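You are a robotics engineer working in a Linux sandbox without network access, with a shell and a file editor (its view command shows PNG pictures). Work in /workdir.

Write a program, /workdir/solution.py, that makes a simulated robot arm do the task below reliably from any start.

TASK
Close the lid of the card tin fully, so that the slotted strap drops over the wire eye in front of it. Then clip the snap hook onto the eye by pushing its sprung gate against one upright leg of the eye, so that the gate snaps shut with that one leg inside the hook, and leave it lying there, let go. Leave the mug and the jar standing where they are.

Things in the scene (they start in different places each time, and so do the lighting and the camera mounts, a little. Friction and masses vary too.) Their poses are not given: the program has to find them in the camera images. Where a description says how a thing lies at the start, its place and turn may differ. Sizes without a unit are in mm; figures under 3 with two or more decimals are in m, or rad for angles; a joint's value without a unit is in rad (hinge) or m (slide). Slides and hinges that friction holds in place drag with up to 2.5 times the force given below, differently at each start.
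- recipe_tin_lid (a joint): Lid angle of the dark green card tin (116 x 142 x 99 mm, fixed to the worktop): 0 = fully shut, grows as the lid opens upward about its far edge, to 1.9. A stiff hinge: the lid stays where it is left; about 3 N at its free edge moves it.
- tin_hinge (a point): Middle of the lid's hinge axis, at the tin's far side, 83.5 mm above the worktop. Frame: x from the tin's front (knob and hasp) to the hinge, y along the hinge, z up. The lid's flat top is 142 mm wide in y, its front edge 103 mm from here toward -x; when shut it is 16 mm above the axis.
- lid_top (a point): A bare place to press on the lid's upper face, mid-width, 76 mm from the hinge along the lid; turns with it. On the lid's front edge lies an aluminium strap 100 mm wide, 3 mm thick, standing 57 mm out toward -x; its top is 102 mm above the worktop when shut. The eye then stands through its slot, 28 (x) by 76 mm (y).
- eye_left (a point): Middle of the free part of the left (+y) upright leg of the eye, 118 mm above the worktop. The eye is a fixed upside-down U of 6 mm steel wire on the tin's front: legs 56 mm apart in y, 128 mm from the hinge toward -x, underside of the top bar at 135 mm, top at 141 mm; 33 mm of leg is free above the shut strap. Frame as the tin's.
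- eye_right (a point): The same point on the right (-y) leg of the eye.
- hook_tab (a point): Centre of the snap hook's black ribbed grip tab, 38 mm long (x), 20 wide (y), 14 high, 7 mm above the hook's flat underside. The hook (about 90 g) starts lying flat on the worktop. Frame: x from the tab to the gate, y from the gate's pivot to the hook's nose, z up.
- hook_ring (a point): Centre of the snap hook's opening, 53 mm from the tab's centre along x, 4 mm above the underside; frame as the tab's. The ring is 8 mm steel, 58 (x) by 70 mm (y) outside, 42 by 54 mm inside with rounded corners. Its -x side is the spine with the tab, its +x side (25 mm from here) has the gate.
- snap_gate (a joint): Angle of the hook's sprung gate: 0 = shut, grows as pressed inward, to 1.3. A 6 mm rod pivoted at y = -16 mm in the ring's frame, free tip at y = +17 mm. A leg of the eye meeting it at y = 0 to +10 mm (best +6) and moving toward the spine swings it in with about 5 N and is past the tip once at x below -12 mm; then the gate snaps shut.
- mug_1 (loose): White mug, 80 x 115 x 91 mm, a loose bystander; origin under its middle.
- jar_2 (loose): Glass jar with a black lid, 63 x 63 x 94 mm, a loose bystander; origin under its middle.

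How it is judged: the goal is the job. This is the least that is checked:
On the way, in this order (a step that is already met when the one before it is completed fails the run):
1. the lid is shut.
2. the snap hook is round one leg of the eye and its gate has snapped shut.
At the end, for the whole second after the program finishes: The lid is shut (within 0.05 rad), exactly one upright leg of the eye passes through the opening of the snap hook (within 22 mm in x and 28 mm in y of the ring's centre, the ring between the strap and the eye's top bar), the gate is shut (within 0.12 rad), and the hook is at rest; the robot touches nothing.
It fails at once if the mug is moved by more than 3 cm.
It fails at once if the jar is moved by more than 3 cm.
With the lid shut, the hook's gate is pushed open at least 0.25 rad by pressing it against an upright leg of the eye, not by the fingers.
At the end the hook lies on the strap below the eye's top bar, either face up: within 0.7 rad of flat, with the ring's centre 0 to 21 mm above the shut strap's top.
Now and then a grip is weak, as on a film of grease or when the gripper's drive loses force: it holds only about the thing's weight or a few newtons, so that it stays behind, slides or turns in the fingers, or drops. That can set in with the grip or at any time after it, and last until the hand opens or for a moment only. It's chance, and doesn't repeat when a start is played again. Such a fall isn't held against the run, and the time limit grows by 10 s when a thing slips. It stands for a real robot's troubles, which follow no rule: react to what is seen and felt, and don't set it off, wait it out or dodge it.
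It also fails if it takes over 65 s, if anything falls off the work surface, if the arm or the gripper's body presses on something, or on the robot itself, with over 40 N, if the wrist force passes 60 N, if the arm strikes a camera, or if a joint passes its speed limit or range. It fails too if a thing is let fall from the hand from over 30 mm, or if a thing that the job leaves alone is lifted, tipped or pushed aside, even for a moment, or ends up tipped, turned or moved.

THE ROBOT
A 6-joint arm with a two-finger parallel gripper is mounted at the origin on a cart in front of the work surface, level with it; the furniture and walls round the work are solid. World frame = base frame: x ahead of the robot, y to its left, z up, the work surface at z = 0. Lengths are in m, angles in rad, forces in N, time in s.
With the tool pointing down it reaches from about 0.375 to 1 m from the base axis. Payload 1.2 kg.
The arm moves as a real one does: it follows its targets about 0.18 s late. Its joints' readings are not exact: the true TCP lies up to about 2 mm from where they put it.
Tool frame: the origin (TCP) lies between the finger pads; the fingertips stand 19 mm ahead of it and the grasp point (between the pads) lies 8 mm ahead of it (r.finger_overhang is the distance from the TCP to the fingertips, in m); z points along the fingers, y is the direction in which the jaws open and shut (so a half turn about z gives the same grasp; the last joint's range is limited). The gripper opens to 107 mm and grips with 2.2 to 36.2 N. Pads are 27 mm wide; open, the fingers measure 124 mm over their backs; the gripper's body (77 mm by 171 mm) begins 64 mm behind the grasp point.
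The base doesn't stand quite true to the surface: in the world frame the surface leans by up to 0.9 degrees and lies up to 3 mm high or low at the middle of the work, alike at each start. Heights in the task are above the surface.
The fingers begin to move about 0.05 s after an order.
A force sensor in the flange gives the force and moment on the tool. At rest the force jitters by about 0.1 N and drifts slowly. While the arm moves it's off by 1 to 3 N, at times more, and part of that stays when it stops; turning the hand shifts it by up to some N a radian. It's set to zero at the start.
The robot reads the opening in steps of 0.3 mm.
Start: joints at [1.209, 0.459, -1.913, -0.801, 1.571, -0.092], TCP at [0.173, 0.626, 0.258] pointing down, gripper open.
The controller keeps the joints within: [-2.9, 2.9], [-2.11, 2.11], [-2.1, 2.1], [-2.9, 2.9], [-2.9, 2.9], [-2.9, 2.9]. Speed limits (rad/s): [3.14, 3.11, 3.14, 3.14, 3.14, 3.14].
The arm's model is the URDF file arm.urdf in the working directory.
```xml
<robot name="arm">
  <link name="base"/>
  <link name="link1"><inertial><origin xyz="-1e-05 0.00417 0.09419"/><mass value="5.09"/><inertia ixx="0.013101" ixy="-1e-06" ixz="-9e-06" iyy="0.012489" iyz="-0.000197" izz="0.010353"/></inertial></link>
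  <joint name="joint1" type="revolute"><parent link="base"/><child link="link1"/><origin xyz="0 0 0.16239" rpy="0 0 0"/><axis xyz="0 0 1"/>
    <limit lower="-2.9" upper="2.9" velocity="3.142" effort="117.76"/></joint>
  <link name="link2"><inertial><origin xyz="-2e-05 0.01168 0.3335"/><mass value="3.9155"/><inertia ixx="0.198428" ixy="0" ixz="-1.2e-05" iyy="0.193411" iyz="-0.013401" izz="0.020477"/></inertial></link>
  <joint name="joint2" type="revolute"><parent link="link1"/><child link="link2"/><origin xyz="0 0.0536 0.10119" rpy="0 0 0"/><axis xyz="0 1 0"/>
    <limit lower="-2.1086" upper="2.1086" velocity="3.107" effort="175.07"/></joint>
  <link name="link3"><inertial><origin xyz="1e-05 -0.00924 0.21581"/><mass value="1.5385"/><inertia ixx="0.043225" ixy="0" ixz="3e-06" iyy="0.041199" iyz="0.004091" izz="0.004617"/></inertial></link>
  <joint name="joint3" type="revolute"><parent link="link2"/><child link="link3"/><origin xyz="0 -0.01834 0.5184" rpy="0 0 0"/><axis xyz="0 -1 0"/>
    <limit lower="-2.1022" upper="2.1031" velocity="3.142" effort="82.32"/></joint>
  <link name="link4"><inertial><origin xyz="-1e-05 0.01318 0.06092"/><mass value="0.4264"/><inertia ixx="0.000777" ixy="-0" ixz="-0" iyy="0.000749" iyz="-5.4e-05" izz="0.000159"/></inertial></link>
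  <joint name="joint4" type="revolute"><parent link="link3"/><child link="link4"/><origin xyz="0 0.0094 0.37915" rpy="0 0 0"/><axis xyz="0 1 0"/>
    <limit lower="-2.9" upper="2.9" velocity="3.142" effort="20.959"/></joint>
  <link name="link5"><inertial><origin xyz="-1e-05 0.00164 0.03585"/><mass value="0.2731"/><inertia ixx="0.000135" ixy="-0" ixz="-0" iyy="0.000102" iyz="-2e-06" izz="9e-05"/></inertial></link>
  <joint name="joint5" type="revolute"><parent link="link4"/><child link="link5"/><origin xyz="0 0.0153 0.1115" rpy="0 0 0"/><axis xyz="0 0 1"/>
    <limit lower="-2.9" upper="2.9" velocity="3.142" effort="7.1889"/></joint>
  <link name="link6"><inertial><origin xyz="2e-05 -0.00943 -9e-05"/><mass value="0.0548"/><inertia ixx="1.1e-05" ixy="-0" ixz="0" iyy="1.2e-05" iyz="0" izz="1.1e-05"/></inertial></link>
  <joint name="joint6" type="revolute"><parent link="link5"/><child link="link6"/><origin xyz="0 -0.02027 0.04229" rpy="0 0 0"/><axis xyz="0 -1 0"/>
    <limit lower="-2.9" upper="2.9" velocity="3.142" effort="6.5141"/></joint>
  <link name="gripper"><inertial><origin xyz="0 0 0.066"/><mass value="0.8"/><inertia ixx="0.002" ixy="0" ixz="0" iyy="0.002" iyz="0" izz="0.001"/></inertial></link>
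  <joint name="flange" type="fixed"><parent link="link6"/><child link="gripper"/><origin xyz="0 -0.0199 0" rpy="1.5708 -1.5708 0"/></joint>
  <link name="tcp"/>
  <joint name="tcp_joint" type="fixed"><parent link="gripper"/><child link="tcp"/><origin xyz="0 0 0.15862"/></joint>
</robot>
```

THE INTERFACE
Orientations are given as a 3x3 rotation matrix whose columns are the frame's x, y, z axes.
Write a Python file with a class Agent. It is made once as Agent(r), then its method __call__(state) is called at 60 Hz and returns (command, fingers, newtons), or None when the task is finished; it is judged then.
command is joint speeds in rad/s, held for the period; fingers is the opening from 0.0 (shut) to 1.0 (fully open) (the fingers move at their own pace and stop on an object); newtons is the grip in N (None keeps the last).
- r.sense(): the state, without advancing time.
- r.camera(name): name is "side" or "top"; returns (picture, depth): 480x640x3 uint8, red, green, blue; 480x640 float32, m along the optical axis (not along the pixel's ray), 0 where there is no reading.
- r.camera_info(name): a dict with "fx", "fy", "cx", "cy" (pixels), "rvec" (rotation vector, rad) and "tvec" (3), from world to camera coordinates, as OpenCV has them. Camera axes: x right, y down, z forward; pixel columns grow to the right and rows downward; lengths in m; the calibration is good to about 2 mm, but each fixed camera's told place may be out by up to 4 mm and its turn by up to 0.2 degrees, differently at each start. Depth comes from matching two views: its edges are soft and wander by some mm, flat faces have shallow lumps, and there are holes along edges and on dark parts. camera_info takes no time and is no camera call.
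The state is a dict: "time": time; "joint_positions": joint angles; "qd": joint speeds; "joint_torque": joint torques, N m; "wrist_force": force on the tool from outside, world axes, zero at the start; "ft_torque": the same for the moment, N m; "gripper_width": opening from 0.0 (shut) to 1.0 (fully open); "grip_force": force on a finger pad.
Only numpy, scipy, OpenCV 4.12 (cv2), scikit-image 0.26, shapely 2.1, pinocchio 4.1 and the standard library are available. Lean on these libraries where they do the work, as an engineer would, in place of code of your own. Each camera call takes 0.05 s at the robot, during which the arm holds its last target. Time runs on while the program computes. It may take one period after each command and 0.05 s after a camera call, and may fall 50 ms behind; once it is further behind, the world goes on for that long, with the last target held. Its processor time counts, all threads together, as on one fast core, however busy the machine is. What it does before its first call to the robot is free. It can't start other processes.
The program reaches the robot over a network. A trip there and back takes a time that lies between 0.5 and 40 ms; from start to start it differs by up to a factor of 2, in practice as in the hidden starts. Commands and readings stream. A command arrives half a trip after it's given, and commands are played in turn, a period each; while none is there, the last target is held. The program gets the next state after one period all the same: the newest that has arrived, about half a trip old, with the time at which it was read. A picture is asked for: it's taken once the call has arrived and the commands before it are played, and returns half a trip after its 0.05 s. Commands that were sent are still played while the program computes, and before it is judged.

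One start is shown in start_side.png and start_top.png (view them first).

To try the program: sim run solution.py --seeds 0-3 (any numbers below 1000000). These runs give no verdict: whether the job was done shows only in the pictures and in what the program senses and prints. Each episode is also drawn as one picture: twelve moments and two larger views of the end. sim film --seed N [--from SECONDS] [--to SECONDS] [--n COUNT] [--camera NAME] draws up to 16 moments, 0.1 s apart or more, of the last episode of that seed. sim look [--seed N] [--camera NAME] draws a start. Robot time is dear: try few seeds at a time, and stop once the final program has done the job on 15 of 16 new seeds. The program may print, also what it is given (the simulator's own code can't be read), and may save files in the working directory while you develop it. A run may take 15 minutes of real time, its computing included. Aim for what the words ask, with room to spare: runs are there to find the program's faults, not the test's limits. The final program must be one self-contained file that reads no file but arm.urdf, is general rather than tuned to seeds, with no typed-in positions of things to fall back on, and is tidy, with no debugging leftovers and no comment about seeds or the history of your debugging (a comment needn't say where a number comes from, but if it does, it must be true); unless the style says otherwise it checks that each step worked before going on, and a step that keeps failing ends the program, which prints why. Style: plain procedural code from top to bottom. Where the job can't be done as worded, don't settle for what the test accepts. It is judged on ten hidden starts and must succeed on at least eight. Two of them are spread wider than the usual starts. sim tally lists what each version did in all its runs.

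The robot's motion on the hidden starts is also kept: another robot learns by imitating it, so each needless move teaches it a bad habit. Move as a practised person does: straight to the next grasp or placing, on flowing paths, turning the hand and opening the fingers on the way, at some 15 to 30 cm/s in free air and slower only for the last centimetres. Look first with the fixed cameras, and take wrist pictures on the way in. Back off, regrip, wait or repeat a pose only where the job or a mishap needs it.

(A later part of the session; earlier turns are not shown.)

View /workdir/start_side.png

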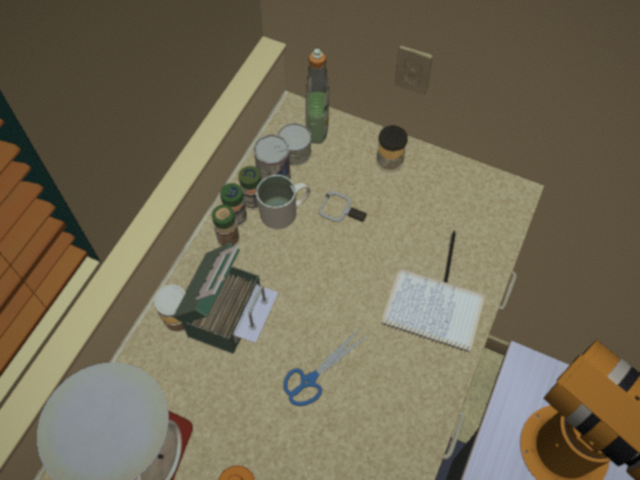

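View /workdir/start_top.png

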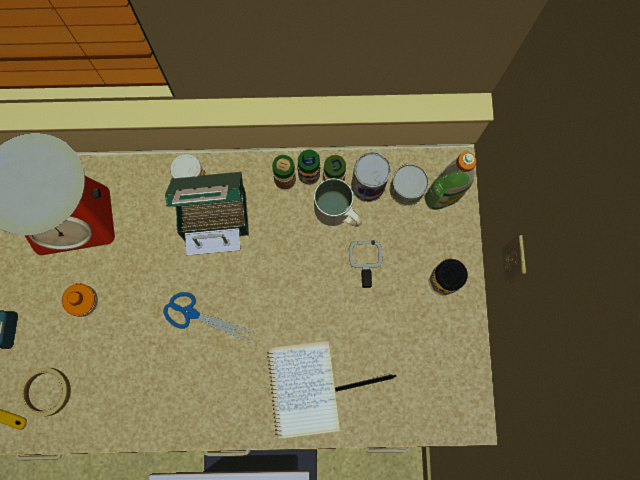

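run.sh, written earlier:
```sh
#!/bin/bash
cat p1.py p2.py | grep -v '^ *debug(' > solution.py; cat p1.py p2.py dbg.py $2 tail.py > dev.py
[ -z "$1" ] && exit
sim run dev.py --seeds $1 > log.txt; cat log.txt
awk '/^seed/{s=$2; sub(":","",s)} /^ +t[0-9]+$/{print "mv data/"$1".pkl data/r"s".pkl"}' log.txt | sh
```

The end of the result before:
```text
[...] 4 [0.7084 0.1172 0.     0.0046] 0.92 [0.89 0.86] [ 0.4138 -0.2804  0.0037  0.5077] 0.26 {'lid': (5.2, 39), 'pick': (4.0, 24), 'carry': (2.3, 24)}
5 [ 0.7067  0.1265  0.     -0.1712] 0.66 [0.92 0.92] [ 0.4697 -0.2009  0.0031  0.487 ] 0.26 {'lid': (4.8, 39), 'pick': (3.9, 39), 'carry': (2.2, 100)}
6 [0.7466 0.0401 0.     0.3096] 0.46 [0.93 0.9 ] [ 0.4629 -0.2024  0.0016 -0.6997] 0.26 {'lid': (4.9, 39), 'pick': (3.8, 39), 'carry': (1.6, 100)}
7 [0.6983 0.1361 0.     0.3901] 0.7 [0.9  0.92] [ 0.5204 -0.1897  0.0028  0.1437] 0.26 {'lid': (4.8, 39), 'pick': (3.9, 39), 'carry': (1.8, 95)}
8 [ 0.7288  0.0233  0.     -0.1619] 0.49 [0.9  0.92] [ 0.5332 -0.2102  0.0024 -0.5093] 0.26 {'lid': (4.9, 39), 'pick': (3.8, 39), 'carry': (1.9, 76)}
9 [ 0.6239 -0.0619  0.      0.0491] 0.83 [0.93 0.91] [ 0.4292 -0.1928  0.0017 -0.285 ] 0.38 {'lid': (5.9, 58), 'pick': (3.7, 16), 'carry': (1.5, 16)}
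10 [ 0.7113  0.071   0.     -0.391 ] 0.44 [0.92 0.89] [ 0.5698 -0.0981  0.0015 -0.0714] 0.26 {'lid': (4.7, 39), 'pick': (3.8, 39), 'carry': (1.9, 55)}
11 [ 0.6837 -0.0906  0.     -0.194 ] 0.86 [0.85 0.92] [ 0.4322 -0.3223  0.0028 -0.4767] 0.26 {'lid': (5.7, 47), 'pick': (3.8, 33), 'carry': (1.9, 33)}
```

```bash
cd /workdir && cat run.sh && cat solution.py
```

```bash
cd /workdir && ./run.sh 106,112,140,132
```

```text
#!/bin/bash
cat p1.py p2.py | grep -v '^ *debug(' > solution.py; cat p1.py p2.py dbg.py $2 tail.py > dev.py
[ -z "$1" ] && exit
sim run dev.py --seeds $1 > log.txt; cat log.txt
awk '/^seed/{s=$2; sub(":","",s)} /^ +t[0-9]+$/{print "mv data/"$1".pkl data/r"s".pkl"}' log.txt | sh
"""Shut the card tin's lid and clip the snap hook onto one leg of its eye.

The job is the generator `job` at the end of the file; every `yield` is one control period.
Poses on the worktop are (x, y, z, yaw). Lengths are in m, angles in rad, forces in N.
"""
from itertools import islice
from types import SimpleNamespace

import cv2
import numpy as np
import pinocchio as pin
from scipy import ndimage
from scipy.interpolate import BSpline
from scipy.optimize import least_squares
from scipy.spatial import KDTree

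cv2.setNumThreads(1)

# Tin frame: origin on the worktop under the middle of the hinge.
HINGE_Z = 0.0835
LID_H, STRAP_H = 0.016, 0.0185          # upper faces above the hinge axis
STRAP_TOP = 0.102
SHELF_Z = 0.069                         # the plate that carries the eye
EYE_X, EYE_Y, EYE_Z = -0.128, 0.028, 0.118

# Hook frame: origin on the underside below the middle of the tab.
RING_X, RING_Z = 0.053, 0.004
GATE_X = RING_X + 0.025
TAB_WIDTH, BAR_WIDTH, BAR_Y = 0.020, 0.008, 0.031
GATE_AIM = 0.006                        # where the leg should meet the gate, toward the nose

# Robot.
DT = 1 / 60
JAW_RANGE, TIP_AHEAD, PAD_HALF = 0.107, 0.019, 0.0135
Q_LIMIT = np.array([2.9, 2.11, 2.1, 2.9, 2.9, 2.9]) - 0.015
ELBOW_STOP = -2.075
HAND_BOXES = (((0, 0, -0.105), (0.023, 0.086, 0.05)),       # centre and half size in the tool frame: the body,
              ((-0.038, 0, -0.076), (0.017, 0.02, 0.02)))   # and the camera on it
WRIST_RADIUS, WRIST_SPAN = 0.027, (-0.09, 0.03)             # joint 4's housing, round and along its axis
FAST, SLOW, CREEP = 0.28, 0.04, 0.012   # m/s
ACCELERATION = 0.7

# The job.
STAND_OFF = 0.07                        # from the ring's centre to the leg before the push
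CLIP_Z = EYE_Z - RING_Z + 0.001         # the hook's underside during the push
ATTEMPTS = 5


class Failure(Exception):
    """A step that cannot be done; the message says why."""


class Mishap(Exception):
    """The hook slipped or missed; it has to be picked up afresh."""


def rot_z(angle):
    c, s = np.cos(angle), np.sin(angle)
    return np.array([[c, -s, 0], [s, c, 0], [0, 0, 1]])


def rot_y(angle):
    c, s = np.cos(angle), np.sin(angle)
    return np.array([[c, 0, s], [0, 1, 0], [-s, 0, c]])


def wrap(angle):
    return (angle + np.pi) % (2 * np.pi) - np.pi


def to_world(pose, points):
    return np.asarray(points) @ rot_z(pose[3]).T + pose[:3]


def to_local(pose, points):
    return (np.asarray(points) - pose[:3]) @ rot_z(pose[3])


def on_lid(points, angle):
    """Points given from the hinge axis of the shut lid, in the tin's frame at a lid angle."""
    return np.asarray(points) @ rot_y(angle).T + [0, 0, HINGE_Z]


def grid(xs, ys, z):
    return np.array([(x, y, z) for x in xs for y in ys])


# ---------------------------------------------------------------- pictures

def make_camera(info):
    rotation = cv2.Rodrigues(np.array(info["rvec"], float))[0]
    matrix = np.array([[info["fx"], 0, info["cx"]], [0, info["fy"], info["cy"]], [0, 0, 1]])
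    return SimpleNamespace(K=matrix, R=rotation, centre=-rotation.T @ np.array(info["tvec"]))


def make_view(camera, picture, depth):
    colour = cv2.GaussianBlur(picture.astype(np.float32), (0, 0), 0.7)
    return SimpleNamespace(camera=camera, depth=depth, log=cv2.log(colour + 12),
                           colour=colour / np.float32(np.median(picture[200:400:4, 200:500:4])))


def project(view, points):
    pixels = (points - view.camera.centre) @ (view.camera.K @ view.camera.R).T
    return pixels[..., :2] / pixels[..., 2:]


def rays(view, pixels):
    """World directions through pixels, scaled to unit depth."""
    homogeneous = np.concatenate([pixels, np.ones_like(pixels[..., :1])], axis=-1)
    return homogeneous @ (np.linalg.inv(view.camera.K).T @ view.camera.R)


def cloud(view, step):
    pixels = np.stack(np.meshgrid(np.arange(0., 640, step), np.arange(0., 480, step)), axis=-1)
    return view.camera.centre + rays(view, pixels) * view.depth[::step, ::step, None]


def sample(image, pixels):
    return cv2.remap(image, pixels.astype(np.float32), None, cv2.INTER_LINEAR,
                     borderMode=cv2.BORDER_REPLICATE)


def depth_beyond(view, points):
    """How far behind each point the seen surface lies."""
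    nearest = cv2.erode(np.where(view.depth > 0, view.depth, np.float32(9)), np.ones((3, 3), np.uint8))
    return sample(nearest, project(view, points[None]).round())[0] - (points - view.camera.centre) @ view.camera.R[2]


def in_sight(view, points):
    return depth_beyond(view, points) > -0.045


def pieces(start, end, count):
    """A line cut into short pieces, leaving out its very ends."""
    points = np.linspace(start, end, 2 * count + 3)[1:-1:2]
    return np.stack([points[:-1], points[1:]], axis=1)


def match_lines(view, lines, is_rod, reach):
    """Look across each piece of line for an edge, or for the middle of a rod.

    Returns each piece's normal in the picture, the place found along it, and the contrast.
    """
    ends = project(view, lines)
    middle, along = ends.mean(axis=1), ends[:, 1] - ends[:, 0]
    normal = along[:, ::-1] * [1, -1] / (np.linalg.norm(along, axis=1, keepdims=True) + 1e-9)
    offsets = np.arange(-reach - 4, reach + 4.1, 0.5)
    across = offsets[:, None] * normal[:, None]
    profile = sum(sample(view.colour, (middle + f * along)[:, None] + across) for f in (-0.33, 0, 0.33)) / 3
    k = np.arange(8, len(offsets) - 8)
    edge = np.linalg.norm(profile[:, k + 2] - profile[:, k - 2], axis=2)
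    rod = ((profile[:, k] - profile[:, k - 7]) * (profile[:, k] - profile[:, k + 7])).sum(axis=2)
    response = np.where(is_rod[:, None], np.sqrt(np.maximum(rod, 0)), edge)
    inner, offsets = response[:, 1:-1], offsets[k][1:-1]
    peaks = inner * (inner >= response[:, :-2]) * (inner > response[:, 2:])
    best = (peaks * np.exp(-(offsets / reach) ** 2)).argmax(axis=1)
    rows = np.arange(len(best))
    left, top, right = (response[rows, best + i] for i in range(3))
    shift = 0.25 * np.clip((left - right) / np.minimum(left - 2 * top + right, -1e-6), -1, 1)
    return normal, (normal * middle).sum(axis=1) + offsets[best] + shift, peaks[rows, best]


def fit_lines(view, model, is_rod, guess, scale, reaches):
    """Refine the parameters of a line model; also returns the share of pieces that were found."""
    for reach in reaches:
        normal, place, contrast = match_lines(view, model(guess), is_rod, reach)
        weight = np.minimum(contrast / 0.2, 1)

        def error(step):
            middle = project(view, model(guess + step * scale).mean(axis=1))
            return np.r_[weight * ((middle * normal).sum(axis=1) - place), 0.05 * step]

        result = least_squares(error, np.zeros(len(guess)), loss="cauchy", f_scale=reach / 4, max_nfev=6)
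        guess = guess + result.x * scale
    return guess, np.mean((abs(result.fun[:len(weight)]) < 0.8 * weight) & (weight > 0.35))


def find_worktop(view):
    """The worktop's plane (z = a x + b y + c) in this view's depth, and its log colour."""
    points = cloud(view, 6)
    near = (abs(points[..., 2]) < 0.025) & (points[..., 0] > 0.3)
    colour = np.median(view.log[::6, ::6][near], axis=0)
    points = points[near]
    for _ in range(4):
        design = np.c_[points[:, :2], np.ones(len(points))]
        plane = np.linalg.lstsq(design, points[:, 2], rcond=None)[0]
        error = points[:, 2] - design @ plane
        points = points[abs(error) < 2.2 * error.std()]
    return plane, colour


# ---------------------------------------------------------------- the tin

LID_LINES = np.concatenate(
    [pieces((-0.001, -0.071, LID_H), (-0.001, 0.071, LID_H), 14)]
    + [pieces((-0.001, y, LID_H), (-0.103, y, LID_H), 10) for y in (-0.071, 0.071)]
    + [pieces((-0.085, y, STRAP_H), (-0.159, y, STRAP_H), 7) for y in (-0.05, 0.05)]
    + [pieces((x, -0.05, STRAP_H), (x, 0.05, STRAP_H), 10) for x in (-0.085, -0.158)]
    + [pieces((x, -0.038, STRAP_H), (x, 0.038, STRAP_H), 6) for x in (-0.114, -0.142)])
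SHELF_LINES = np.concatenate(
    [pieces((-0.145, -0.0545, SHELF_Z), (-0.145, 0.0545, SHELF_Z), 10)]
    + [pieces((-0.145, y, SHELF_Z), (-0.108, y, SHELF_Z), 4) for y in (-0.0545, 0.0545)])
LEG_LINES = np.concatenate([pieces((EYE_X, y, 0.078), (EYE_X, y, 0.13), 4) for y in (-EYE_Y, EYE_Y)])


def search_tin(views):
    """Rough (x, y, yaw, lid angle): where a green lid and bare metal best match colour and depth."""
    masks, green_points = [], []
    for view in views:
        red, green, blue = cv2.split(view.log - view.camera.worktop)
        painted = (green - red > 0.12) & (blue - red > 0.12) & (red < -0.45)
        masks.append((painted.astype(np.float32), (blue > -0.15).astype(np.float32)))
        points = cloud(view, 2)[painted[::2, ::2]]
        green_points.append(points[(points[:, 2] > 0.09) & (points[:, 2] < 0.23)])
    points = np.vstack(green_points)
    if len(points) < 50:
        raise Failure("the tin is not in sight")
    counts, xs, ys = np.histogram2d(points[:, 0], points[:, 1],
                                    [np.arange(0.25, 1, 0.01), np.arange(-0.6, 0.6, 0.01)])
    i, j = np.unravel_index(ndimage.uniform_filter(np.sqrt(counts), (11, 15)).argmax(), counts.shape)
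    middle = np.median(points[np.hypot(points[:, 0] - xs[i], points[:, 1] - ys[j]) < 0.09], axis=0)

    lid = grid(np.linspace(-0.078, -0.012, 4), np.linspace(-0.063, 0.063, 5), LID_H)
    strap = grid([-0.1, -0.151], np.linspace(-0.044, 0.044, 5), STRAP_H)
    shelf = grid([-0.139, -0.116], np.linspace(-0.047, 0.047, 5), SHELF_Z)

    def best_place(places, yaw, angle):
        model = np.vstack([on_lid(lid, angle), on_lid(strap, angle), shelf]) @ rot_z(yaw).T
        world = model + (places * [1, 1, 0])[:, None]
        score = 0
        for view, (painted, metal) in zip(views, masks):
            pixels = project(view, world)
            gap = sample(view.depth, pixels.round()) - (world - view.camera.centre) @ view.camera.R[2]
            match = np.hstack([sample(painted, pixels[:, :len(lid)]), sample(metal, pixels[:, len(lid):])])
            score = score + (0.5 * match + (1 + match) / (1 + (gap / 0.015) ** 2)).mean(axis=1)
        return score.max(), *places[score.argmax(), :2], yaw, angle

    shifts = grid(np.linspace(-0.03, 0.03, 7), np.linspace(-0.03, 0.03, 7), 0)
    _, x, y, yaw, angle = max(
        best_place(middle - rot_z(yaw) @ on_lid((-0.055, 0, LID_H), angle) + shifts, yaw, angle)
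        for yaw in np.linspace(-0.9, 0.9, 13) for angle in np.linspace(0.15, 1.5, 10))
    steps = np.linspace(-0.12, 0.12, 7)
    return np.array(max(best_place([x, y, 0] + 0.35 * shifts, yaw + i, angle + j)
                        for i in steps for j in steps)[1:])


def fit_tin(view, guess, height):
    """(x, y, yaw, lid angle) from the edges of the lid, strap and shelf and from the eye's legs."""
    def model(p):
        return to_world(np.array([p[0], p[1], height, p[2]]),
                        np.concatenate([on_lid(LID_LINES, p[3]), SHELF_LINES, LEG_LINES]))

    is_rod = np.arange(len(model(guess))) >= len(LID_LINES) + len(SHELF_LINES)
    gradients = np.dstack([cv2.Sobel(view.colour.sum(axis=2), -1, *order) for order in ((1, 0), (0, 1))])
    shifts = grid(np.linspace(-0.014, 0.014, 15), np.linspace(-0.014, 0.014, 15), 0)

    def best_shift(p):
        lines = model(p)[~is_rod]
        along = np.diff(project(view, lines), axis=1)[:, 0]
        normal = along[:, ::-1] * [1, -1] / np.linalg.norm(along, axis=1, keepdims=True)
        across = (sample(gradients, project(view, lines.mean(axis=1) + shifts[:, None])) * normal).sum(axis=2)
        score = np.sqrt(abs(across)).mean(axis=1)
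        return score.max(), *(p[:2] + shifts[score.argmax(), :2]), *p[2:]

    for turns, swings in (([0], np.linspace(-0.24, 0.24, 13)), ([-0.05, 0, 0.05], [-0.02, 0.02])):
        guess = np.array(max(best_shift(guess + [0, 0, turn, swing]) for turn in turns for swing in swings)[1:])
    return fit_lines(view, model, is_rod, guess, np.array([0.002, 0.002, 0.03, 0.03]), (4, 2.5, 2))


# ---------------------------------------------------------------- the hook

RING_LINES = np.concatenate(
    [pieces((GATE_X, -0.024, RING_Z), (GATE_X, 0.024, RING_Z), 6)]
    + [pieces((RING_X - 0.018, y, RING_Z), (RING_X + 0.018, y, RING_Z), 5) for y in (-0.031, 0.031)]
    + [pieces((RING_X - 0.025, s * 0.008, RING_Z), (RING_X - 0.025, s * 0.024, RING_Z), 2) for s in (-1, 1)])
TAB_LINES = np.concatenate(
    [pieces((-0.019, y, 0.007), (0.019, y, 0.007), 4) for y in (-0.0115, 0.0115)]
    + [pieces((x, -0.01, 0.007), (x, 0.01, 0.007), 2) for x in (-0.0205, 0.0205)])
HOOK_LINES = np.concatenate([RING_LINES, TAB_LINES])
RING_POINTS = RING_LINES.mean(axis=1)
HOLE_POINTS = grid(RING_X + np.array([-0.011, 0, 0.011]), [-0.016, 0, 0.016], RING_Z)
TAB_POINTS = grid(np.linspace(-0.015, 0.015, 4), [-0.005, 0.005], 0.01)
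BESIDE_TAB_POINTS = np.vstack([grid([-0.01, 0.01], [-0.019, 0.019], 0.005),
                               grid([-0.027, 0.027], [-0.005, 0.005], 0.005)])
FOOTPRINT = np.vstack([RING_POINTS, HOLE_POINTS, TAB_POINTS, BESIDE_TAB_POINTS])


def blackness(view):
    """A map from 0, as bright as the worktop, to 1, as dark as the tab."""
    return np.clip((view.camera.worktop[1] - view.log[..., 1] - 0.15) / 0.4, 0, 1)


def search_hook(view, level, region):
    """Likely poses, best first, of a hook lying at a level: a dark tab with a steel ring beside it."""
    red, green, blue = cv2.split(view.log)
    # The ring is bluer than the worktop and darker than the strap.
    bluer = cv2.morphologyEx(blue - red, cv2.MORPH_TOPHAT, np.ones((8, 8), np.uint8))
    darker = cv2.morphologyEx(green, cv2.MORPH_BLACKHAT, np.ones((8, 8), np.uint8))
    steel = cv2.GaussianBlur(np.minimum(np.maximum(bluer / 0.2, darker / 0.3), 1), (0, 0), 0.8)
    dark = np.minimum(blackness(view), cv2.morphologyEx(green, cv2.MORPH_BLACKHAT, np.ones((19, 19), np.uint8)) / 0.5)

    pixels = 2.0 * np.argwhere(cv2.erode(dark, np.ones((5, 5), np.uint8))[::2, ::2] > 0.55)[:, ::-1]
    directions = rays(view, pixels)
    depths = (level + 0.01 - view.camera.centre[2]) / directions[:, 2]
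    measured = cv2.medianBlur(view.depth, 5)[tuple(pixels.astype(int).T[::-1])]
    places = view.camera.centre + directions * depths[:, None] - [0, 0, 0.01]
    places = places[((measured > depths - 0.04) | (measured == 0)) & region(places)]
    if not len(places):
        return []

    def mean_of(image, points, yaw):
        return sample(image, project(view, places[:, None] + points @ rot_z(yaw).T)).mean(axis=1)

    yaws = np.linspace(-np.pi, np.pi, 48, endpoint=False)
    scores = np.array([(0.2 + mean_of(steel, RING_POINTS, yaw) - mean_of(steel, HOLE_POINTS, yaw))
                       * np.maximum(mean_of(dark, TAB_POINTS, yaw) - mean_of(dark, BESIDE_TAB_POINTS, yaw), 0)
< truncated lines 322-767 >
... over_hook(height, speed):
        return carried(bot, grasp, hook + [0, 0, height, 0], speed)

    here = path_point(bot, bot.target, FAST)
    rise = np.r_[here[:2], max(here[2], 0.2), here[3:]]
    if grasp.folded != (bot.target[4] < 0):
        # While the wrist turns over the hand lies on its side, so that is done well above everything.
        arrive = over_hook(0.2, FAST)
        path = [rise, np.r_[(rise[:2] + arrive[:2]) / 2, 0.31, (rise[3:] + arrive[3:]) / 2], arrive]
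    else:
        path = [rise] if here[2] < 0.15 else []
        path += [over_hook(scene.tin[2] + 0.18 - hook[2], FAST)]
    if by_feel:
        path += [over_hook(0.04, 0.1), over_hook(0.018, 0.02), over_hook(-0.008, CREEP)]
    else:
        path += [over_hook(0.04, 0.18), over_hook(0.008, 0.03), over_hook(0, 0.015)]

    def touching():
        return tips_now(bot)[2] < hook[2] + 0.03 and bot.force[2] - bot.force_trend[2] > 3

    if (yield from move(bot, path, until=lambda: touching() or bumped(bot), opening=grasp.width + 0.028)):
        yield from halt(bot)
        level = held_pose(bot, grasp)[2] + 0.0012
        if level > hook[2] + 0.025:
            raise Failure(f"the hand bumped into something at {np.round(tips_now(bot), 3)}")
        hook[2] = level
        yield from move(bot, [over_hook(0, SLOW)], until=lambda: False)
    else:
        yield from hold(bot, 0.08)
    bot.opening, bot.grip = 0, 30
    yield from hold(bot, 0.7, lambda: jaw_gap(bot) < grasp.width + 0.002)
    yield from hold(bot, 0.07)
    if not holding(bot, grasp):
        raise Mishap("the fingers did not close on the hook")


def sight_hook(bot, expected, lines, reaches):
    """Fit the hook near its expected pose, in the top picture if the arm hides it from the side."""
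    for name in ("side", "top"):
        view = look(bot, name)
        seen, share = fit_hook(view, expected, lines, reaches, least=0.35)
        if share is not None:
            break
    return view, seen, share


def sight_ring(bot, grasp):
    """Compare the ring in a picture with where the arm has it, and correct the grasp for that.

    The same camera placed the eye, so its own error drops out. Returns False if the hook has slipped.
    """
    expected = held_pose(bot, grasp)
    _, seen, share = sight_hook(bot, expected, RING_LINES, (3, 2) if grasp.seen else (5, 3, 2))
    shift = to_local(expected, to_world(seen, (RING_X + 0.01, 0, 0))) - (RING_X + 0.01, 0, 0)
    if share is None:
        return True
    if share < 0.45 or np.linalg.norm(shift) > (0.008 if grasp.seen else 0.013):
        return False
    grasp.point, grasp.seen = grasp.point - shift, True
    return True


def carry(bot, scene, grasp):
    """Lift the hook and bring it round the tin's corner to stand off in front of the leg."""
    goal = at_eye(scene, STAND_OFF, GATE_AIM, CLIP_Z)
    start = held_pose(bot, grasp)
    (x, y, z), (goal_x, goal_y, _) = to_local(scene.tin, [start[:3], goal[:3]])

    def via(place, yaw, speed):
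        return carried(bot, grasp, np.r_[to_world(scene.tin, place), yaw], speed)

    ring = to_local(scene.tin, to_world(start, RING_POINTS))
    if z > STRAP_TOP / 2:                                               # on the tin: back out first
        path = [via((x, y, CLIP_Z), start[3], SLOW), via((goal_x, y, CLIP_Z), start[3], 0.1)]
    elif ((ring[:, 0] > -0.168) & (abs(ring[:, 1]) < 0.062)).any():     # under the strap: likewise
        out = x - max(ring[:, 0].max() + 0.175, 0)
        path = [via((x, y, z + 0.025), start[3], 0.1), via((out, y, z + 0.025), start[3], 0.1),
                via((out, y, CLIP_Z), start[3], 0.2)]
    else:
        path = [via((x, y, CLIP_Z + 0.015), start[3], FAST)]
        if abs(y - goal_y) > 0.1:
            path += [via((goal_x, goal_y + 0.08 * np.sign(y), CLIP_Z + 0.005), goal[3], FAST)]
    if (yield from move(bot, path + [carried(bot, grasp, goal, 0.2)], lambda: bumped(bot) or not holding(bot, grasp))):
        if not holding(bot, grasp):
            yield from settle(bot)
            raise Mishap("the hook slipped in the fingers")
        yield from halt(bot)
        raise Mishap("the hook caught on something")


def leg_depth(bot, scene, grasp):
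    """The leg's x from the ring's centre."""
    return EYE_X - RING_X - to_local(scene.tin, held_pose(bot, grasp)[:3])[0]


def push_gate(bot, scene, grasp, aim):
    """Push the gate against the leg. Returns True if it was felt to give way and snap shut."""
    zero, peak, snapped = bot.force_trend, 0, False

    def done():
        nonlocal peak, snapped
        load, depth = np.linalg.norm((bot.force - zero)[:2]), leg_depth(bot, scene, grasp)
        if depth < 0.038:
            peak = max(peak, load)
        snapped |= depth < 0.008 and peak > 1.6 and load < 0.4 * peak
        missed = depth < 0.012 and peak < 1
        blocked = np.linalg.norm(bot.force - zero) > 10
        return (snapped and depth < -0.012) or missed or blocked or jaw_gap(bot) < 0.012

    stages = [(0.045, 0, 0.08), (0.028, 0, SLOW), (0, 0.002, 0.03), (-0.012, 0.004, 0.015), (-0.027, 0.004, CREEP)]
    yield from move(bot, [carried(bot, grasp, at_eye(scene, x, aim + y, CLIP_Z), speed)
                          for x, y, speed in stages], until=done)
    yield from halt(bot)
    if jaw_gap(bot) < 0.012:
        raise Mishap("the hook slipped from the fingers at the eye")
    if peak < 1:
        raise Mishap("the gate did not meet the leg")
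    return snapped and leg_depth(bot, scene, grasp) < -0.01


def back_off(bot, scene, grasp, aim):
    """Draw the hook back from the leg. Returns False if the leg holds it: it is clipped on after all."""
    ahead = rot_z(scene.tin[3])[:, 0]

    def held_back():
        return (bot.force - bot.force_free) @ ahead > 6

    path = [carried(bot, grasp, at_eye(scene, x, aim, CLIP_Z), 0.05) for x in (STAND_OFF - 0.02, STAND_OFF)]
    if (yield from move(bot, path, until=held_back)):
        yield from halt(bot)
        yield from move(bot, [carried(bot, grasp, at_eye(scene, -0.012, aim, CLIP_Z), SLOW)], lambda: bumped(bot))
        return False
    if not holding(bot, grasp):
        raise Mishap("the hook slipped from the fingers at the eye")
    return True


def clip(bot, scene, grasp):
    """Check the hook in front of the leg and push it on. A push that is blocked is aimed afresh, once."""
    aim = GATE_AIM
    for _ in range(2):
        yield from settle(bot)
        if not sight_ring(bot, grasp):
            raise Mishap("the hook has turned in the fingers")
        bot.force_free = bot.force_trend
        if (yield from push_gate(bot, scene, grasp, aim)):
            return
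        depth = leg_depth(bot, scene, grasp)
        if not (yield from back_off(bot, scene, grasp, aim)):
            return
        aim += -0.004 if depth > 0.02 else 0.004    # stopped early by the nose, or late by the wide-open gate
    raise Mishap("the gate did not let the leg in")


def lower(bot, path):
    """Follow a path down until the hook is borne."""
    yield from move(bot, path, until=lambda: bot.force[2] - bot.force_trend[2] > 2.5 or bumped(bot))
    yield from halt(bot)


def let_go(bot, grasp):
    bot.opening = grasp.width + 0.022
    yield from hold(bot, 0.5, lambda: jaw_gap(bot) > grasp.width + 0.012)


def lay_on_strap(bot, scene, grasp):
    """Lower the clipped hook onto the strap and let go. Returns where it should now lie."""
    hook = held_pose(bot, grasp)
    hook[2] = scene.tin[2] + STRAP_TOP
    yield from lower(bot, [carried(bot, grasp, hook + [0, 0, z, 0], speed)
                           for z, speed in ((0.005, 0.03), (0.002, 0.009), (-0.008, 0.009))])
    yield from let_go(bot, grasp)
    return hook


def on_arc(bot, grasp, hook, angle, above=0):
    """Joints for holding the tab of a hook that is tipped up about its gate from a lying pose.

    The hand tilts further forward with the angle, so that a hook that hangs straight down points ahead.
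    """
    tips = to_world(hook, grasp.point + GATE_X * np.array([1 - np.cos(angle), 0, np.sin(angle)]))
    return solve_joints(bot, tips + [0, 0, above], hook[3], grasp.tilt + 0.36 * angle, grasp.folded)


def put_back(bot, scene, grasp):
    """Lay down a hook that may hang askew in the fingers, along an arc that swings it level on its gate."""
    here = held_pose(bot, grasp)
    for goal in bare_poses(scene, here):
        joints = (on_arc(bot, grasp, goal, angle) for angle in (0, 0.7, 1.4))
        if all(q[2] > ELBOW_STOP and clearance(bot, q, scene.obstacles) > 0.02 for q in joints):
            break
    else:
        raise Failure("there is no free place to lay the hook down")
    (x, y, _), (_, goal_y, _) = to_local(scene.tin, [here[:3], goal[:3]])
    x = min(x, EYE_X - STAND_OFF - RING_X)      # pass in front of the tin
    sides = (y, np.clip(goal_y, -0.14, 0.14)) if abs(y) < 0.14 else ()
    path = [carried(bot, grasp, np.r_[to_world(scene.tin, (x, side, CLIP_Z)), here[3]], 0.15) for side in sides]
    path += [path_point(bot, on_arc(bot, grasp, goal, 1.4, above=0.04), 0.15)]
    path += [path_point(bot, on_arc(bot, grasp, goal, angle), speed)
             for angle, speed in ((1.4, 0.05), (1.05, 0.06), (0.7, 0.07), (0.35, 0.07), (0, 0.02))]

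    def must_stop():
        if tips_now(bot)[2] < goal[2] + 0.1 and bot.force[2] - bot.force_trend[2] > 2:
            bot.grip = 4        # the ring is on the worktop: let the tab swivel between the pads
        return jaw_gap(bot) < 0.006 or bumped(bot)

    if (yield from move(bot, path, until=must_stop)) and bumped(bot):
        yield from halt(bot)
    yield from settle(bot)
    scene.hook = goal


def pull_out(bot, scene, grasp, goal):
    """Move the hook to a roomier pose, just above the worktop, and let go."""
    path = [carried(bot, grasp, pose + [0, 0, 0.018, 0], 0.18) for pose in np.linspace(scene.hook, goal, 4)]
    yield from lower(bot, path + [carried(bot, grasp, goal + [0, 0, z, 0], 0.02) for z in (0.003, -0.001)])
    held, scene.hook = holding(bot, grasp), held_pose(bot, grasp)
    if not held:
        raise Mishap("the hook slipped from the fingers")
    if scene.hook[2] > goal[2] + 0.008:
        raise Mishap("the hook caught on something")
    yield from let_go(bot, grasp)


def withdraw(bot, grasp, tilt):
    """Rise off the hook and draw back toward the base, out of the cameras' way."""
    here = path_point(bot, bot.target, 0.2)
    back = np.r_[here[:2] * np.clip(0.38 / np.hypot(*here[:2]), 0.88, 1), max(here[2] + 0.07, 0.17)]
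    yield from move(bot, [here + [0, 0, 0.04, 0, 0, 0, 0],
                          waypoint(bot, back, held_pose(bot, grasp)[3], tilt, FAST, grasp.folded)])
    yield from settle(bot)


def is_clipped(scene, hook):
    """Whether a hook at this pose lies on the strap with one leg inside, deep enough to be past the gate."""
    legs = to_local(hook, to_world(scene.tin, [(EYE_X, y, 0) for y in (-EYE_Y, EYE_Y)])) - (RING_X, 0, 0)
    inside = (legs[:, 0] > -0.03) & (legs[:, 0] < -0.005) & (abs(legs[:, 1]) < 0.027)
    return hook[2] > scene.tin[2] + STRAP_TOP / 2 and inside.sum() == 1


def locate_hook(bot, scene, grasp):
    """Find the hook on the tin or on the worktop, swinging the arm aside if it hides it."""
    def over_tin(places):
        x, y, _ = to_local(scene.tin, places).T
        return (abs(x + 0.12) < 0.09) & (abs(y) < 0.09)

    def on_worktop(places):
        return within_reach(places) & (KDTree(scene.obstacles[:, :2]).query(places[:, :2])[0] > 0.015)

    level = worktop_level(scene, tips_now(bot))
    for bearing in (None, 0.45, -0.55):
        if bearing is not None:
            yield from move(bot, [waypoint(bot, rot_z(bearing) @ [0.42, 0, 0.22], bearing, 0.13, FAST)]
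                            if grasp.folded else
                            [waypoint(bot, rot_z(bearing) @ [0.55, 0, 0.3], bearing, -0.4, FAST, folded=False)])
            yield from settle(bot)
        views = [look(bot, name) for name in bot.cameras]
        found = (find_hook(views, scene.tin[2] + STRAP_TOP, over_tin)
                 or find_hook(views, level, on_worktop))
        if found is not None:
            scene.hook, scene.side = found
            return
    raise Failure("the hook is nowhere to be seen")


def lies_clipped(bot, scene, laid):
    """Whether a picture shows the hook on the eye, about where it was let go."""
    view, seen, share = sight_hook(bot, laid, HOOK_LINES, (3, 2))
    return share is not None and share > 0.45 and shows_tab(view, seen) and is_clipped(scene, seen)


def job(bot):
    scene = survey(bot)
    yield from shut_lid(bot, scene)
    had_mishap = False
    for _ in range(ATTEMPTS):
        choose_leg(bot, scene)
        grasp = choose_grasp(bot, scene)
        try:
            if grasp is None:
                grasp, goal = choose_pull(bot, scene)
                yield from pick_up(bot, scene, grasp, by_feel=had_mishap or grasp.width == BAR_WIDTH)
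                yield from pull_out(bot, scene, grasp, goal)
                continue
            yield from pick_up(bot, scene, grasp, by_feel=had_mishap)
            sight_ring(bot, grasp)
            yield from carry(bot, scene, grasp)
            yield from clip(bot, scene, grasp)
            laid = yield from lay_on_strap(bot, scene, grasp)
            yield from withdraw(bot, grasp, max(grasp.tilt, 0.26))
            if lies_clipped(bot, scene, laid):
                break
        except Mishap as mishap:
            print(f"Mishap: {mishap}.")
            if grasp.folded and jaw_gap(bot) > 0.006 and held_pose(bot, grasp)[2] > scene.hook[2] + 0.008:
                yield from put_back(bot, scene, grasp)
            yield from let_go(bot, grasp)
            yield from withdraw(bot, grasp, grasp.tilt)
        had_mishap = True
        yield from locate_hook(bot, scene, grasp)
        if is_clipped(scene, scene.hook):
            break
    else:
        raise Failure(f"the hook is not on the eye after {ATTEMPTS} attempts")
    print("Done: the lid is shut and the hook lies clipped to the eye.")


class Agent:
    def __init__(self, r):
        model = pin.buildModelFromUrdf("arm.urdf")
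        self.bot = SimpleNamespace(r=r, model=model, data=model.createData(), tcp=model.getFrameId("tcp"),
                                   opening=JAW_RANGE, grip=20, force=np.zeros(3), force_trend=np.zeros(3))
        self.steps = None

    def __call__(self, state):
        try:
            if self.steps is not None:
                return self.steps.send(state)
            self.bot.state, self.bot.target = state, np.array(state["joint_positions"])
            self.bot.cameras = {name: make_camera(self.bot.r.camera_info(name)) for name in ("top", "side")}
            self.steps = job(self.bot)
            return next(self.steps)
        except Failure as failure:
            print(f"Stopped: {failure}.")
        except StopIteration:
            pass
        return None
```

```text
seed 106: ran (24.68 s, 0.51 s of it while the program computed)
  peaks (forces smoothed over 0.04 s; joint_speed as a share of its limit): {'wrist_N': 19.51, 'joint_speed': 0.64}
  printed:
    survey [ 0.7542 -0.0307  0.     -0.0176] 1.1788 (np.float64(0.9056603773584906), np.float64(0.7830188679245284)) [ 0.3365 -0.3902  0.0029 -0.2688] 1 [-0.     -0.0079]
    lid True 0.2288 0 1.0133 -0.0019 6.875
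    pull -0.6 [0.002  0.     0.0086] [ 0.3901 -0.3286  0.0004 -0.7   ]
    grasp 0.26 1
    sight 0.875 [-0.0003  0.002   0.    ] 0.0333 16.3583
    sight 0.8235 [-0.0015 -0.0032  0.    ] -0.0001 18.6833
    push True 3.8008 -0.0128 21.0583
    laid -0.0001 22.125
    final 0.6562 [ 0.0016 -0.0011  0.    ] 0.0403 23.2417
    Done: the lid is shut and the hook lies clipped to the eye.
    t1758914
seed 112: ran (25.05 s, 0.6 s of it while the program computed)
  peaks (forces smoothed over 0.04 s; joint_speed as a share of its limit): {'wrist_N': 26.66, 'joint_speed': 0.64}
  printed:
    survey [ 0.7332 -0.0589  0.     -0.3267] 0.8147 (np.float64(0.8773584905660378), np.float64(0.8867924528301887)) [ 0.4893 -0.3761  0.0023 -0.0123] 1 [ 0.0008 -0.008 ]
    lid True 0.04 0 5.8031 -0.0013 6.6083
    pull 0 [0.053 0.031 0.001] [ 0.5102 -0.3343  0.0007 -0.58  ]
    touch 0.0013
    grasp 0.26 1
    sight 1.0 [-0.0013  0.0008  0.    ] 0.015 16.7083
    sight 0.9091 [-0.0004  0.0001  0.    ] 0.0198 19.1917
    push True 3.0287 -0.0128 21.5583
    laid 0.001 22.525
    final 0.4643 [ 0.0011 -0.0015  0.    ] 0.0241 23.625
    Done: the lid is shut and the hook lies clipped to the eye.
    t1564250
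seed 140: ran (34.09 s, 0.82 s of it while the program computed)
  peaks (forces smoothed over 0.04 s; joint_speed as a share of its limit): {'wrist_N': 20.14, 'joint_speed': 0.64}
  printed:
    survey [0.7453 0.0153 0.     0.093 ] 0.8858 (np.float64(0.8584905660377359), np.float64(0.8584905660377359)) [ 0.3999 -0.4441  0.0049  0.7496] 1 [-0.0038 -0.0078]
    lid True 0.04 0 2.2946 -0.0016 6.4333
    pull 0 [ 0.053 -0.031  0.001] [ 0.4935 -0.3233  0.002  -0.58  ]
    touch -0.0001
    Mishap: the hook slipped from the fingers.
    locate None (array([ 0.4061, -0.4309,  0.0023,  0.6336]), 1) 14.8333
    pull 0 [ 0.053 -0.031  0.001] [ 0.4935 -0.3233  0.002  -0.58  ]
    touch 0.0009
    grasp 0.26 1
    touch -0.0028
    sight 0.8571 [-0.0043  0.0006  0.    ] -0.0478 26.2
    sight 0.8333 [-0.0026  0.0039  0.    ] 0.0146 28.575
    push True 2.7927 -0.0128 30.975
    laid 0.0068 31.6083
    final 0.7188 [ 0.003  -0.0036  0.    ] 0.0237 32.725
    Done: the lid is shut and the hook lies clipped to the eye.
    t1717572
seed 132: ran (32.69 s, 1.14 s of it while the program computed)
  peaks (forces smoothed over 0.04 s; joint_speed as a share of its limit): {'wrist_N': 20.77, 'joint_speed': 0.64}
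  printed:
    survey [0.6796 0.0824 0.     0.2556] 0.8809 (np.float64(0.8867924528301887), np.float64(0.8490566037735849)) [ 0.4964 -0.3595  0.003   0.7706] 1 [-0.0004 -0.0067]
    lid True 0.14 0 1.6837 -0.002 6.05
    pull -0.45 [0.002  0.     0.0069] [ 0.4768 -0.3124  0.0007 -0.58  ]
    Mishap: the hook slipped from the fingers.
    locate None (array([ 0.4957, -0.3547,  0.0005,  0.7099]), 1) 13.1583
    pull -0.45 [0.002  0.     0.0069] [ 0.4768 -0.3124  0.0007 -0.58  ]
    touch 0.0012
    grasp 0.26 1
    touch -0.0015
    sight 1.0 [-0.0057  0.0007  0.    ] -0.1401 24.2667
    sight 0.9 [0.0028 0.0006 0.    ] -0.0185 26.7167
    push True 3.2171 -0.0126 29.0333
    laid -0.001 30.1667
    final 0.6875 [ 0.0013 -0.0021  0.    ] 0.0395 31.25
    Done: the lid is shut and the hook lies clipped to the eye.
    t1895815
seed 106 drawn, picture: /workdir/pics/film_59_106.png
seed 112 drawn, picture: /workdir/pics/film_59_112.png
seed 132 drawn, picture: /workdir/pics/film_59_132.png
seed 140 drawn, picture: /workdir/pics/film_59_140.png
4 run
```

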